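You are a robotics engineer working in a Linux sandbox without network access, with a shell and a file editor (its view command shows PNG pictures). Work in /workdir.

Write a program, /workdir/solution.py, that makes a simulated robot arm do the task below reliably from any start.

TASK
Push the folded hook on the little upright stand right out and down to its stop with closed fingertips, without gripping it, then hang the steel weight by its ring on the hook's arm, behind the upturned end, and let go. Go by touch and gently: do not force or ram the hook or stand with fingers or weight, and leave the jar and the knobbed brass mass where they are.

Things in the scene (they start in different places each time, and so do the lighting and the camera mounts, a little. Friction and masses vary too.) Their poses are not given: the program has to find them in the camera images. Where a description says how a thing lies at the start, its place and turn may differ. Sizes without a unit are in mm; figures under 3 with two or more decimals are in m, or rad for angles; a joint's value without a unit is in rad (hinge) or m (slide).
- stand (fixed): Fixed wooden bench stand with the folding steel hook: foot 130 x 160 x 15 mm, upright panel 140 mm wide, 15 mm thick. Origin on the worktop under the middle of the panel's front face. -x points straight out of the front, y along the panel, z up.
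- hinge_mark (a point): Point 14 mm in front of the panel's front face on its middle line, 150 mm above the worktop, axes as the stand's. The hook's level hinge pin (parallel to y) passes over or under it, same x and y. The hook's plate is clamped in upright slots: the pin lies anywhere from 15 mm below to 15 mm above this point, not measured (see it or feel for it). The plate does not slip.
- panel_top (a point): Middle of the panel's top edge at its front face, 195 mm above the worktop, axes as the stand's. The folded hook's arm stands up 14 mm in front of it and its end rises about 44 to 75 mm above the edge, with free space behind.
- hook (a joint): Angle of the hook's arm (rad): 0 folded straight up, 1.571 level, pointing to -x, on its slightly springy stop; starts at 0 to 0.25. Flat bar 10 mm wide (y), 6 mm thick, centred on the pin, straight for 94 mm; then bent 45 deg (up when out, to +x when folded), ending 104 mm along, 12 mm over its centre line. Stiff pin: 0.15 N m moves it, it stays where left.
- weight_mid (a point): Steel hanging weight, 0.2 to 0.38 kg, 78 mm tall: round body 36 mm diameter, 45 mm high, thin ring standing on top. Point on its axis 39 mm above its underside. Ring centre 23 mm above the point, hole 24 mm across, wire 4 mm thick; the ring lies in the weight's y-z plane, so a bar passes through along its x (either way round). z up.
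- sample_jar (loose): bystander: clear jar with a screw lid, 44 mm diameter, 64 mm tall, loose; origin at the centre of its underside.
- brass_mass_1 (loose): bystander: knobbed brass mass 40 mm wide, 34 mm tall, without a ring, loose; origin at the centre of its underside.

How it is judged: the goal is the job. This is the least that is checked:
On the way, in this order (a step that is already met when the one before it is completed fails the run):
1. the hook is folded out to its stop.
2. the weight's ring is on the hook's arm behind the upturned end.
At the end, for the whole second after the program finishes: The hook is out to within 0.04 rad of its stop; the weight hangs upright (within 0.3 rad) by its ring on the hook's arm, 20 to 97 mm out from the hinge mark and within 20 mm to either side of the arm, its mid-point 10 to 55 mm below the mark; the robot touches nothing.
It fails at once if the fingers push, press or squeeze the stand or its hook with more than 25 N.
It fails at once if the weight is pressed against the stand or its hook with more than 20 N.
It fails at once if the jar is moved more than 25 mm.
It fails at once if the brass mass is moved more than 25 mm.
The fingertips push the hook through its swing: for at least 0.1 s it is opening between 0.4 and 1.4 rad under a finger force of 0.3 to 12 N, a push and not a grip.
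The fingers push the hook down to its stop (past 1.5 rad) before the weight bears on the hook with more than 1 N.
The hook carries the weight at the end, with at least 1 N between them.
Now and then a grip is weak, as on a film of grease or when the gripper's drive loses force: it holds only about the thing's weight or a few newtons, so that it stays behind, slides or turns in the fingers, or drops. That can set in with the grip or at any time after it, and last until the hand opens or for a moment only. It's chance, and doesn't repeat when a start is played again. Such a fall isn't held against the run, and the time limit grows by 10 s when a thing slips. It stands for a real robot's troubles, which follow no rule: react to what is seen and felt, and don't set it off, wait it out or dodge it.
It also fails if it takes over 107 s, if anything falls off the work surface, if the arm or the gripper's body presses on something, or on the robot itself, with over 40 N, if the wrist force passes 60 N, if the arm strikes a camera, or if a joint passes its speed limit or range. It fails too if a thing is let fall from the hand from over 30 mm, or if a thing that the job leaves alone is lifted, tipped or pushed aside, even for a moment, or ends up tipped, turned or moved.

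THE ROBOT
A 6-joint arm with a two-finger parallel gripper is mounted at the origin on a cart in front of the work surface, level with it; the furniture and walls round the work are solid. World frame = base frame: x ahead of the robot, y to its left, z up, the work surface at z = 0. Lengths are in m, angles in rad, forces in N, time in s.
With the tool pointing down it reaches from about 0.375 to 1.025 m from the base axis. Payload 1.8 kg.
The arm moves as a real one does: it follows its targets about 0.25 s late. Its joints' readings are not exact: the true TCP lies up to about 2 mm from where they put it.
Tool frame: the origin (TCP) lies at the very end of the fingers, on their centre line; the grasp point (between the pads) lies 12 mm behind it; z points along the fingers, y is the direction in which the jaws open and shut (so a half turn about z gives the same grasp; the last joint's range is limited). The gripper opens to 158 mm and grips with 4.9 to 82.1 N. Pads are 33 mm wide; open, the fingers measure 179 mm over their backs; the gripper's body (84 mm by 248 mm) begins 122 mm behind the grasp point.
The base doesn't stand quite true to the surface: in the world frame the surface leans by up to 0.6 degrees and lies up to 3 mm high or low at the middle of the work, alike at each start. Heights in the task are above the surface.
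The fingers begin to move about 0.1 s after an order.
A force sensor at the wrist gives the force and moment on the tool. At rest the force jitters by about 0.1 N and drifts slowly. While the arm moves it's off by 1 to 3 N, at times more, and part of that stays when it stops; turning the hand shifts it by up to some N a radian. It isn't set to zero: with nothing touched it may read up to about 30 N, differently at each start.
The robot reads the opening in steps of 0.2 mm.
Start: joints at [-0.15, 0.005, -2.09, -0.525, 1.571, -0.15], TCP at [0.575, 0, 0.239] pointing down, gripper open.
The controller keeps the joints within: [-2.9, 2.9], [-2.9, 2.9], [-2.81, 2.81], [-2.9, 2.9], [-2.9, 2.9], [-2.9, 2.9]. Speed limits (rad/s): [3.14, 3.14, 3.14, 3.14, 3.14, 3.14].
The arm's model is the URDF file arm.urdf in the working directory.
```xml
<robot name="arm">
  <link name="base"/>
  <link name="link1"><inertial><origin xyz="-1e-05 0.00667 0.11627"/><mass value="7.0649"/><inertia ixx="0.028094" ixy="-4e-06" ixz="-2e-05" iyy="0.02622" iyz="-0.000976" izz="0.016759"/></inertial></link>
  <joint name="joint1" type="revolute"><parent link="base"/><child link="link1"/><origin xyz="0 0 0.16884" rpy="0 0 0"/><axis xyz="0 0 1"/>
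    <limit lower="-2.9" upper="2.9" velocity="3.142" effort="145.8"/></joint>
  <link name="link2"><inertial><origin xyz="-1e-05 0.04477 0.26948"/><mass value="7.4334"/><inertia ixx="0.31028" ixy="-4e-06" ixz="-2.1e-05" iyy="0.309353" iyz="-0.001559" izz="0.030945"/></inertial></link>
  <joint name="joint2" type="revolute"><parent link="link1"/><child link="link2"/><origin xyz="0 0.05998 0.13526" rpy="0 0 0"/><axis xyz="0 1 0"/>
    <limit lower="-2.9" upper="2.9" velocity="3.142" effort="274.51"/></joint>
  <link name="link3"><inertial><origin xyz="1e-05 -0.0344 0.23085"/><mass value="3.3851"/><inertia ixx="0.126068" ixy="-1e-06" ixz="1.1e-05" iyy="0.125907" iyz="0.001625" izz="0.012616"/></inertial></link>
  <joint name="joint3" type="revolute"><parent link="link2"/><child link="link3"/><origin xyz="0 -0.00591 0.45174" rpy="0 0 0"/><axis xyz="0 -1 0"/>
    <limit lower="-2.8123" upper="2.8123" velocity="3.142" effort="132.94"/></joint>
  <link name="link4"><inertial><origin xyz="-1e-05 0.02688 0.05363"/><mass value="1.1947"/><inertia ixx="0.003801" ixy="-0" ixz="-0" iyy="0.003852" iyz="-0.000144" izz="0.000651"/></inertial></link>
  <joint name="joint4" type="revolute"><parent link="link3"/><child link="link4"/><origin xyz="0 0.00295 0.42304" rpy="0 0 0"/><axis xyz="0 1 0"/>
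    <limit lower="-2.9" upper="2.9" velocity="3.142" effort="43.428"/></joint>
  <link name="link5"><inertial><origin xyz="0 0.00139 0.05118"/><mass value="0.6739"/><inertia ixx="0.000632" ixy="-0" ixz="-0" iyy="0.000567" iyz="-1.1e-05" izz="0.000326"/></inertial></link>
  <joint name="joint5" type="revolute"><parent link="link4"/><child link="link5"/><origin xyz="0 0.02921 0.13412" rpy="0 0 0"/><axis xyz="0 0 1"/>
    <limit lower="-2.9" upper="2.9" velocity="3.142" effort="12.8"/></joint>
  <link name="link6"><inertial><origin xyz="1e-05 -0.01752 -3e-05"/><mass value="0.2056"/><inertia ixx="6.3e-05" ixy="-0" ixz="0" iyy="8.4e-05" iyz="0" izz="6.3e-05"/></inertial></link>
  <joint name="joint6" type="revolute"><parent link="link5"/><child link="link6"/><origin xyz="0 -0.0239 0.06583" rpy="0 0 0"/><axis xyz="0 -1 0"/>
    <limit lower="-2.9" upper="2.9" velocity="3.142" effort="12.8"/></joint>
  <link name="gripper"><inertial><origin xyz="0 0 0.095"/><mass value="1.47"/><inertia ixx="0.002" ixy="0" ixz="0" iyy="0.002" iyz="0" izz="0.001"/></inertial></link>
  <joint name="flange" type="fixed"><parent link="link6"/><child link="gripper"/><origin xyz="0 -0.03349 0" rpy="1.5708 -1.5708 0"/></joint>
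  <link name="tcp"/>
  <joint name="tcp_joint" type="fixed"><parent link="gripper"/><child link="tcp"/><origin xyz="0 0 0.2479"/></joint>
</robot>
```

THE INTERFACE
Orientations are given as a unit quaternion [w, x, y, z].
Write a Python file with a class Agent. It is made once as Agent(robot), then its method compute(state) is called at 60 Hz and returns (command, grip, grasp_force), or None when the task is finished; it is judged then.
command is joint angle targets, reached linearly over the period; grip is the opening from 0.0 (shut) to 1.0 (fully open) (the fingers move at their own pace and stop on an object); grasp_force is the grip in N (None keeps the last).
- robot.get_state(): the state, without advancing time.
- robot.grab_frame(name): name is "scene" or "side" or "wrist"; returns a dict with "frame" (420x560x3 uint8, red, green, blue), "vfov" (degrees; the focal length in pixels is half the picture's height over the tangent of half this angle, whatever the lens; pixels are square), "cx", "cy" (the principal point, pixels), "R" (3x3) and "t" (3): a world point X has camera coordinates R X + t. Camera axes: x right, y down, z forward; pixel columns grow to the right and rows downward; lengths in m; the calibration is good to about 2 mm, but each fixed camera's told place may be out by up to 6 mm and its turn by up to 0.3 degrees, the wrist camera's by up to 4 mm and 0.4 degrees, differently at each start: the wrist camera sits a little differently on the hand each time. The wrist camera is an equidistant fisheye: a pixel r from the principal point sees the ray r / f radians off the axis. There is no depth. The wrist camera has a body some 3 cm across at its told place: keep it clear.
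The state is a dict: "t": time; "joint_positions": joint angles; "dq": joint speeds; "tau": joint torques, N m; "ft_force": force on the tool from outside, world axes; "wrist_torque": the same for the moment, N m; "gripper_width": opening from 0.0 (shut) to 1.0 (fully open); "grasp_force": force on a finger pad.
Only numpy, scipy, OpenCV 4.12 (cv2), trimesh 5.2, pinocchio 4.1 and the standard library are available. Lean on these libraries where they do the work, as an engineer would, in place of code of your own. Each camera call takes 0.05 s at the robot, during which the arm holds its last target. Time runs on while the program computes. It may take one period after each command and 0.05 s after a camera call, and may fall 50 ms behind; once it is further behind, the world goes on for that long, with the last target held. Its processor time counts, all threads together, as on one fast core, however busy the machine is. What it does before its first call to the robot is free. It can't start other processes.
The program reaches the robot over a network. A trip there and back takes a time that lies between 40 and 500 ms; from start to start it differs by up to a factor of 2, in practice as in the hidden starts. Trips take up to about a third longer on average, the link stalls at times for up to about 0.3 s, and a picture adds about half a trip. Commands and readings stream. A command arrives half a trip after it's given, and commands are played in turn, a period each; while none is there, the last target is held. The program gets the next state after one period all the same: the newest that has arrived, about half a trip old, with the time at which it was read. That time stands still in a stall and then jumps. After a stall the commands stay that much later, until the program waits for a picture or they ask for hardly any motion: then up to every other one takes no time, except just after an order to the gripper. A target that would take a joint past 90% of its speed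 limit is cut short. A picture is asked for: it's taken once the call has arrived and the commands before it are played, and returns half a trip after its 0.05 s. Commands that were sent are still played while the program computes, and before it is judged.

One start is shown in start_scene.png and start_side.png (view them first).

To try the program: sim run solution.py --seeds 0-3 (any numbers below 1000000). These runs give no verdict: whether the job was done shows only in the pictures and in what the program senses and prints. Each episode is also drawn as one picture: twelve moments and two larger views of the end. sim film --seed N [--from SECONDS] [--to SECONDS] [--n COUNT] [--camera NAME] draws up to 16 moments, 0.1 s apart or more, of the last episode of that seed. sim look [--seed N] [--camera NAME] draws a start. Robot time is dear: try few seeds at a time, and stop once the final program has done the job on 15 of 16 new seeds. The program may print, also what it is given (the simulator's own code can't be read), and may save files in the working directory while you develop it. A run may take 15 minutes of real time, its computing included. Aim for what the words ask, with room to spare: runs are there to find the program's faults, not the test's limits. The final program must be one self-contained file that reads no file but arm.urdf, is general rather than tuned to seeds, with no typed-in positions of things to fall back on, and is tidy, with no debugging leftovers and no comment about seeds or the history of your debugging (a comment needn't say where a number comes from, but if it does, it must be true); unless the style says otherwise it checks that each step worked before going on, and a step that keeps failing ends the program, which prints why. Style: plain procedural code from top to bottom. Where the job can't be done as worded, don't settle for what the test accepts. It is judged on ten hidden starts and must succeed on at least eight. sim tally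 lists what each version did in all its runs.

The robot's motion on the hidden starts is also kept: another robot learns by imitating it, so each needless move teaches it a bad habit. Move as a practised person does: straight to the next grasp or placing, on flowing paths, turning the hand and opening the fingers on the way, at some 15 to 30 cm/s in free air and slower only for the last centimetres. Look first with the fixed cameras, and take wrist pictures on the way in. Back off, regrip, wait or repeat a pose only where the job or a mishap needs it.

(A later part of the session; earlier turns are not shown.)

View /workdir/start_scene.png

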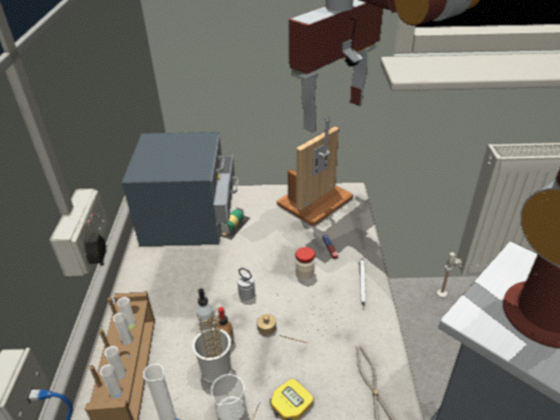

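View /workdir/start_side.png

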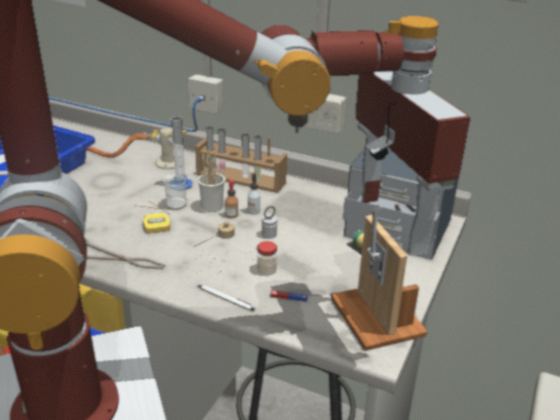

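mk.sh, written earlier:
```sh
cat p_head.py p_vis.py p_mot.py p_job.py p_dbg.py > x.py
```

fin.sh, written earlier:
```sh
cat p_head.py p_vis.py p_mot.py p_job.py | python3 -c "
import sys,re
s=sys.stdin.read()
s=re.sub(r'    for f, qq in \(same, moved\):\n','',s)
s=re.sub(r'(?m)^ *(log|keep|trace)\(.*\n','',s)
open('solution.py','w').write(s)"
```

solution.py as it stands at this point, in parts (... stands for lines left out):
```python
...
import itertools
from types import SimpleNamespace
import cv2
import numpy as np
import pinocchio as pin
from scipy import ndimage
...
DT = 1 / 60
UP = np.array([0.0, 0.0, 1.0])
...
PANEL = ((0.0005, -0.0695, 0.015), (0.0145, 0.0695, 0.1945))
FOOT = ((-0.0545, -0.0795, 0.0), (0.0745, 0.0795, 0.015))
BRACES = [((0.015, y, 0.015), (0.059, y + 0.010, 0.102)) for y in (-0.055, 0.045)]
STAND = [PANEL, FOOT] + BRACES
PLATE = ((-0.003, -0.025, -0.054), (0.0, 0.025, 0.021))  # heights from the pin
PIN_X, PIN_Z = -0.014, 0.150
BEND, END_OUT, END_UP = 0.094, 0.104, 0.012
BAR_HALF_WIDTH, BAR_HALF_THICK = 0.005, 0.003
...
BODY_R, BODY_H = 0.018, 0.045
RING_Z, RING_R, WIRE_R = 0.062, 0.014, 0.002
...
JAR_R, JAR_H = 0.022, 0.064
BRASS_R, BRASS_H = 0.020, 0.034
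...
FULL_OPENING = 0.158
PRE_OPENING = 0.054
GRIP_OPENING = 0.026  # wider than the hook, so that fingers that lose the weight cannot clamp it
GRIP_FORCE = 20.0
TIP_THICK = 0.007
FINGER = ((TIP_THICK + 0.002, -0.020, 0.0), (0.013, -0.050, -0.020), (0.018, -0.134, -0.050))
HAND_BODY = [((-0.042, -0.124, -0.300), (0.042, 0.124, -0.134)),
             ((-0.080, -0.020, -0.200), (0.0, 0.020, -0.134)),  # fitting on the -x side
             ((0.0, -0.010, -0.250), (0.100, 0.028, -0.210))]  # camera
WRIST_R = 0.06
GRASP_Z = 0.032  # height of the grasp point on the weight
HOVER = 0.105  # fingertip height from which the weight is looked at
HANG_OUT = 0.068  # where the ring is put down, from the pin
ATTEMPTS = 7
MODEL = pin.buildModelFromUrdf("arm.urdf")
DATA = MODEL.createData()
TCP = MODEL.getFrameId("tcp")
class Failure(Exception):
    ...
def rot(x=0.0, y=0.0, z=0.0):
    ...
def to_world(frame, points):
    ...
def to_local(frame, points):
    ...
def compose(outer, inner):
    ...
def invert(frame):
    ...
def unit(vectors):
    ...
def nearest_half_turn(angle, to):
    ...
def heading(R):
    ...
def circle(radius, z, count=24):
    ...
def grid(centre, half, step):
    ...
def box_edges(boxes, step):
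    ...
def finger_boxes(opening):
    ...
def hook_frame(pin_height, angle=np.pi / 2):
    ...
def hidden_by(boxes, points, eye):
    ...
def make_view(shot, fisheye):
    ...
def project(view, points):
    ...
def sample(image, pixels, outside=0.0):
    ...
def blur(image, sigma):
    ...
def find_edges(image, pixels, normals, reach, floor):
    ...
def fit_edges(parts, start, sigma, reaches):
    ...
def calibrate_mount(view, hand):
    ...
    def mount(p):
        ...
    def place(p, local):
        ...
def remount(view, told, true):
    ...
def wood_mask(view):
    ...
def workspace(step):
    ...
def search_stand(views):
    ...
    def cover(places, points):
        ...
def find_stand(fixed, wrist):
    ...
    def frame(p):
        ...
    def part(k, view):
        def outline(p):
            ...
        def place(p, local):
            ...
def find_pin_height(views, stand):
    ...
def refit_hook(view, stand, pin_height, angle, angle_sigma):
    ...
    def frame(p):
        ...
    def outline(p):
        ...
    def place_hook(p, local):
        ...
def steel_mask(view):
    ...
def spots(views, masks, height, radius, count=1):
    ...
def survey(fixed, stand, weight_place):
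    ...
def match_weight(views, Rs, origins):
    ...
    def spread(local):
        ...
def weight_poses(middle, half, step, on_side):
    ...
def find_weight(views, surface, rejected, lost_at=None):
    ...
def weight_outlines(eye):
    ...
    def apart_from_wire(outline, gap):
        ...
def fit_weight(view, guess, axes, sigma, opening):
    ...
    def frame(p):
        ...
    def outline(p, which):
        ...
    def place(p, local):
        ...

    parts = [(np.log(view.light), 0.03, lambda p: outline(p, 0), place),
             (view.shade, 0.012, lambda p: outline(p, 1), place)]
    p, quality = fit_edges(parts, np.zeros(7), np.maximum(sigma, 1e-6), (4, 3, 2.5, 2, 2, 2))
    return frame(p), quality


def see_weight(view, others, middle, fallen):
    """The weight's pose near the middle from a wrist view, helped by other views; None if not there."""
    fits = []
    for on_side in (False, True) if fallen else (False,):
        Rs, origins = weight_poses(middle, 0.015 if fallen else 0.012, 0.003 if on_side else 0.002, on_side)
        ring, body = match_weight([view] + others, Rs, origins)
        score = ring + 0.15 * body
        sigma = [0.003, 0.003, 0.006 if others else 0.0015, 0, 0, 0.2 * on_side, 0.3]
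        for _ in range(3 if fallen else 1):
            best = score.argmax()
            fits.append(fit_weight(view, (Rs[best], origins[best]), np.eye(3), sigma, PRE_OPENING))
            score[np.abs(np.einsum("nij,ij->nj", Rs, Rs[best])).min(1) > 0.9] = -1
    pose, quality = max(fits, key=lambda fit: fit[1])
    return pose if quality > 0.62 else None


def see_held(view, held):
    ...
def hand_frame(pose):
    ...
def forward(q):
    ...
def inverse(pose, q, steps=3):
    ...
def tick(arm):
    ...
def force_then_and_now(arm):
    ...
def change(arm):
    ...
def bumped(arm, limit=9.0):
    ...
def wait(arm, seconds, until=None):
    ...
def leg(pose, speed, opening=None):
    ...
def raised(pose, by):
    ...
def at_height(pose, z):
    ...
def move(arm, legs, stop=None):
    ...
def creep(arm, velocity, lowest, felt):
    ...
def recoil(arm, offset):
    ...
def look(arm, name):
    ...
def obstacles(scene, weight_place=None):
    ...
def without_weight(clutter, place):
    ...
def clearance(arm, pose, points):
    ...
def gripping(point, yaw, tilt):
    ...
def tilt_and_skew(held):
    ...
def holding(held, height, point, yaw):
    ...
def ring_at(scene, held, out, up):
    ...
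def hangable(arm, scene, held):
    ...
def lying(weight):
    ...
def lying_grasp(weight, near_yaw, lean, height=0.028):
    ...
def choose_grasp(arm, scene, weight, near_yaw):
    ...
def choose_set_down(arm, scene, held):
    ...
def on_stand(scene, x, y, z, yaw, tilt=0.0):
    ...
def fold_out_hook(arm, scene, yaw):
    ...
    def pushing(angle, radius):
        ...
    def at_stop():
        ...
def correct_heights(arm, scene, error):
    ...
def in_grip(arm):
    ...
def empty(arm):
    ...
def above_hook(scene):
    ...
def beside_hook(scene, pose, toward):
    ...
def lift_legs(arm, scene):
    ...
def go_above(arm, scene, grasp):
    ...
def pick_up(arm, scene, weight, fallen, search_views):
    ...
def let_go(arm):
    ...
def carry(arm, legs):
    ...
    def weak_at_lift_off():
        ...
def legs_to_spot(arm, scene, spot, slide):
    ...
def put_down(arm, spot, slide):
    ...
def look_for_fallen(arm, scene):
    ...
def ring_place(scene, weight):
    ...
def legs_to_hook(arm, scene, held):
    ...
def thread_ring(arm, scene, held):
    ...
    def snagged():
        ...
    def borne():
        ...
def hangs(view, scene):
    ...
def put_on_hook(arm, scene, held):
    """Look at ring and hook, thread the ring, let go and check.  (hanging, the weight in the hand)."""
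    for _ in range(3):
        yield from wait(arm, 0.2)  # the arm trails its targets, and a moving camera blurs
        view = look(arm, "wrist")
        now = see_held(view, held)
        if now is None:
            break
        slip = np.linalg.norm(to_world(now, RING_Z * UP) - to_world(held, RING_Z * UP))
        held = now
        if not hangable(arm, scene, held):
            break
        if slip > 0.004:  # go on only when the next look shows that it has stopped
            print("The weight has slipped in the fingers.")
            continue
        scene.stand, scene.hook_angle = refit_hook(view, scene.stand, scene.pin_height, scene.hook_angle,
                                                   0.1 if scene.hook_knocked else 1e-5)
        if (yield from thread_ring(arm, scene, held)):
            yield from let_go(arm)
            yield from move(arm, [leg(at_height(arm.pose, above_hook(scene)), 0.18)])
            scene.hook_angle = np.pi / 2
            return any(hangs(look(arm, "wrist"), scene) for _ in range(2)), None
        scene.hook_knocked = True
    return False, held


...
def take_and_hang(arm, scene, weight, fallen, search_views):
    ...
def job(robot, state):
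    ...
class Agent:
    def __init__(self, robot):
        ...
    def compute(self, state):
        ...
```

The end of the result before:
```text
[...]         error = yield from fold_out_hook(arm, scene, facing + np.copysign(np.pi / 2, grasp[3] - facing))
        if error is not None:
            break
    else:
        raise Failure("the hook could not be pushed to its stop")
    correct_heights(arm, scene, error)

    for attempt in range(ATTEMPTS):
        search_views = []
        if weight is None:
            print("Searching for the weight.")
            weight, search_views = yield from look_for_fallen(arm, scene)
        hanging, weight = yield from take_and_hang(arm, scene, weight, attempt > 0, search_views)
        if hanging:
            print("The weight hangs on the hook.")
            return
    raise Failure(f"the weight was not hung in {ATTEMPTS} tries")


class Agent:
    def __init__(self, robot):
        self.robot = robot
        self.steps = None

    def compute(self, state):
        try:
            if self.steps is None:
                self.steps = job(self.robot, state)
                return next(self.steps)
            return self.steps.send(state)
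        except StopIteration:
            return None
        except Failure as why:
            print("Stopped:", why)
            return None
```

```bash
cd /workdir && grep -n "for _ in range(3 if fallen else 1)" -A8 p_vis.py; awk 'length>120' solution.py | wc -l
```

```text
396:        for _ in range(3 if fallen else 1):
397-            best = score.argmax()
398-            fits.append(fit_weight(view, (Rs[best], origins[best]), np.eye(3), sigma, PRE_OPENING))
399-            score[np.abs(np.einsum("nij,ij->nj", Rs, Rs[best])).min(1) > 0.9] = -1
400-    pose, quality = max(fits, key=lambda fit: fit[1])
401-    log("see", pose[1] * 1e3, (pose[1] - middle) * 1e3, np.degrees(heading(pose[0])), pose[0][:, 2], [round(f[1], 2) for f in fits])
402-    return pose if quality > 0.62 else None
403-
404-
0
```

```bash
cd /workdir && python3 - <<'E'
s=open('p_vis.py').read()
s=s.replace("for _ in range(3 if fallen else 1):","for _ in range(3):")
s=s.replace("""np.eye(3), sigma, PRE_OPENING))
            score[""","""np.eye(3), sigma, PRE_OPENING))
            if not fallen and fits[-1][1] > 0.7:
                break
            score[""")
open('p_vis.py','w').write(s)
E
sh fin.sh; sh mk.sh; grep -n "def see_weight" -A18 solution.py; sim run solution.py --seeds 200-203
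```

```text
529:def see_weight(view, others, middle, fallen):
530-    """The weight's pose near the middle from a wrist view, helped by other views; None if not there."""
531-    fits = []
532-    for on_side in (False, True) if fallen else (False,):
533-        Rs, origins = weight_poses(middle, 0.015 if fallen else 0.012, 0.003 if on_side else 0.002, on_side)
534-        ring, body = match_weight([view] + others, Rs, origins)
535-        score = ring + 0.15 * body
536-        sigma = [0.003, 0.003, 0.006 if others else 0.0015, 0, 0, 0.2 * on_side, 0.3]
537-        for _ in range(3):
538-            best = score.argmax()
539-            fits.append(fit_weight(view, (Rs[best], origins[best]), np.eye(3), sigma, PRE_OPENING))
540-            if not fallen and fits[-1][1] > 0.7:
541-                break
542-            score[np.abs(np.einsum("nij,ij->nj", Rs, Rs[best])).min(1) > 0.9] = -1
543-    pose, quality = max(fits, key=lambda fit: fit[1])
544-    return pose if quality > 0.62 else None
545-
546-
547-def see_held(view, held):
seed 200: ran (21.73 s, 0.2 s of it while the program computed)
  peaks (forces smoothed over 0.04 s; joint_speed as a share of its limit): {'wrist_N': 8.51, 'joint_speed': 0.66}
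  printed:
    The weight hangs on the hook.
seed 201: ran (21.27 s, 0.2 s of it while the program computed)
  peaks (forces smoothed over 0.04 s; joint_speed as a share of its limit): {'wrist_N': 8.07, 'joint_speed': 0.57}
  printed:
    The weight hangs on the hook.
seed 202: ran (26.11 s, 0.77 s of it while the program computed)
  peaks (forces smoothed over 0.04 s; joint_speed as a share of its limit): {'wrist_N': 6.95, 'joint_speed': 0.65}
  printed:
    The grip did not hold (left behind); taking the weight again.
    The grip did not hold (weak); taking the weight again.
    The weight hangs on the hook.
seed 203: ran (20.2 s, 0.21 s of it while the program computed)
  peaks (forces smoothed over 0.04 s; joint_speed as a share of its limit): {'wrist_N': 6.6, 'joint_speed': 0.55}
  printed:
    The weight hangs on the hook.
seed 200 drawn, picture: /workdir/pics/film_65_200.png
seed 201 drawn, picture: /workdir/pics/film_65_201.png
seed 202 drawn, picture: /workdir/pics/film_65_202.png
seed 203 drawn, picture: /workdir/pics/film_65_203.png
4 run
```

View /workdir/pics/film_65_200.png

View /workdir/pics/film_65_202.png

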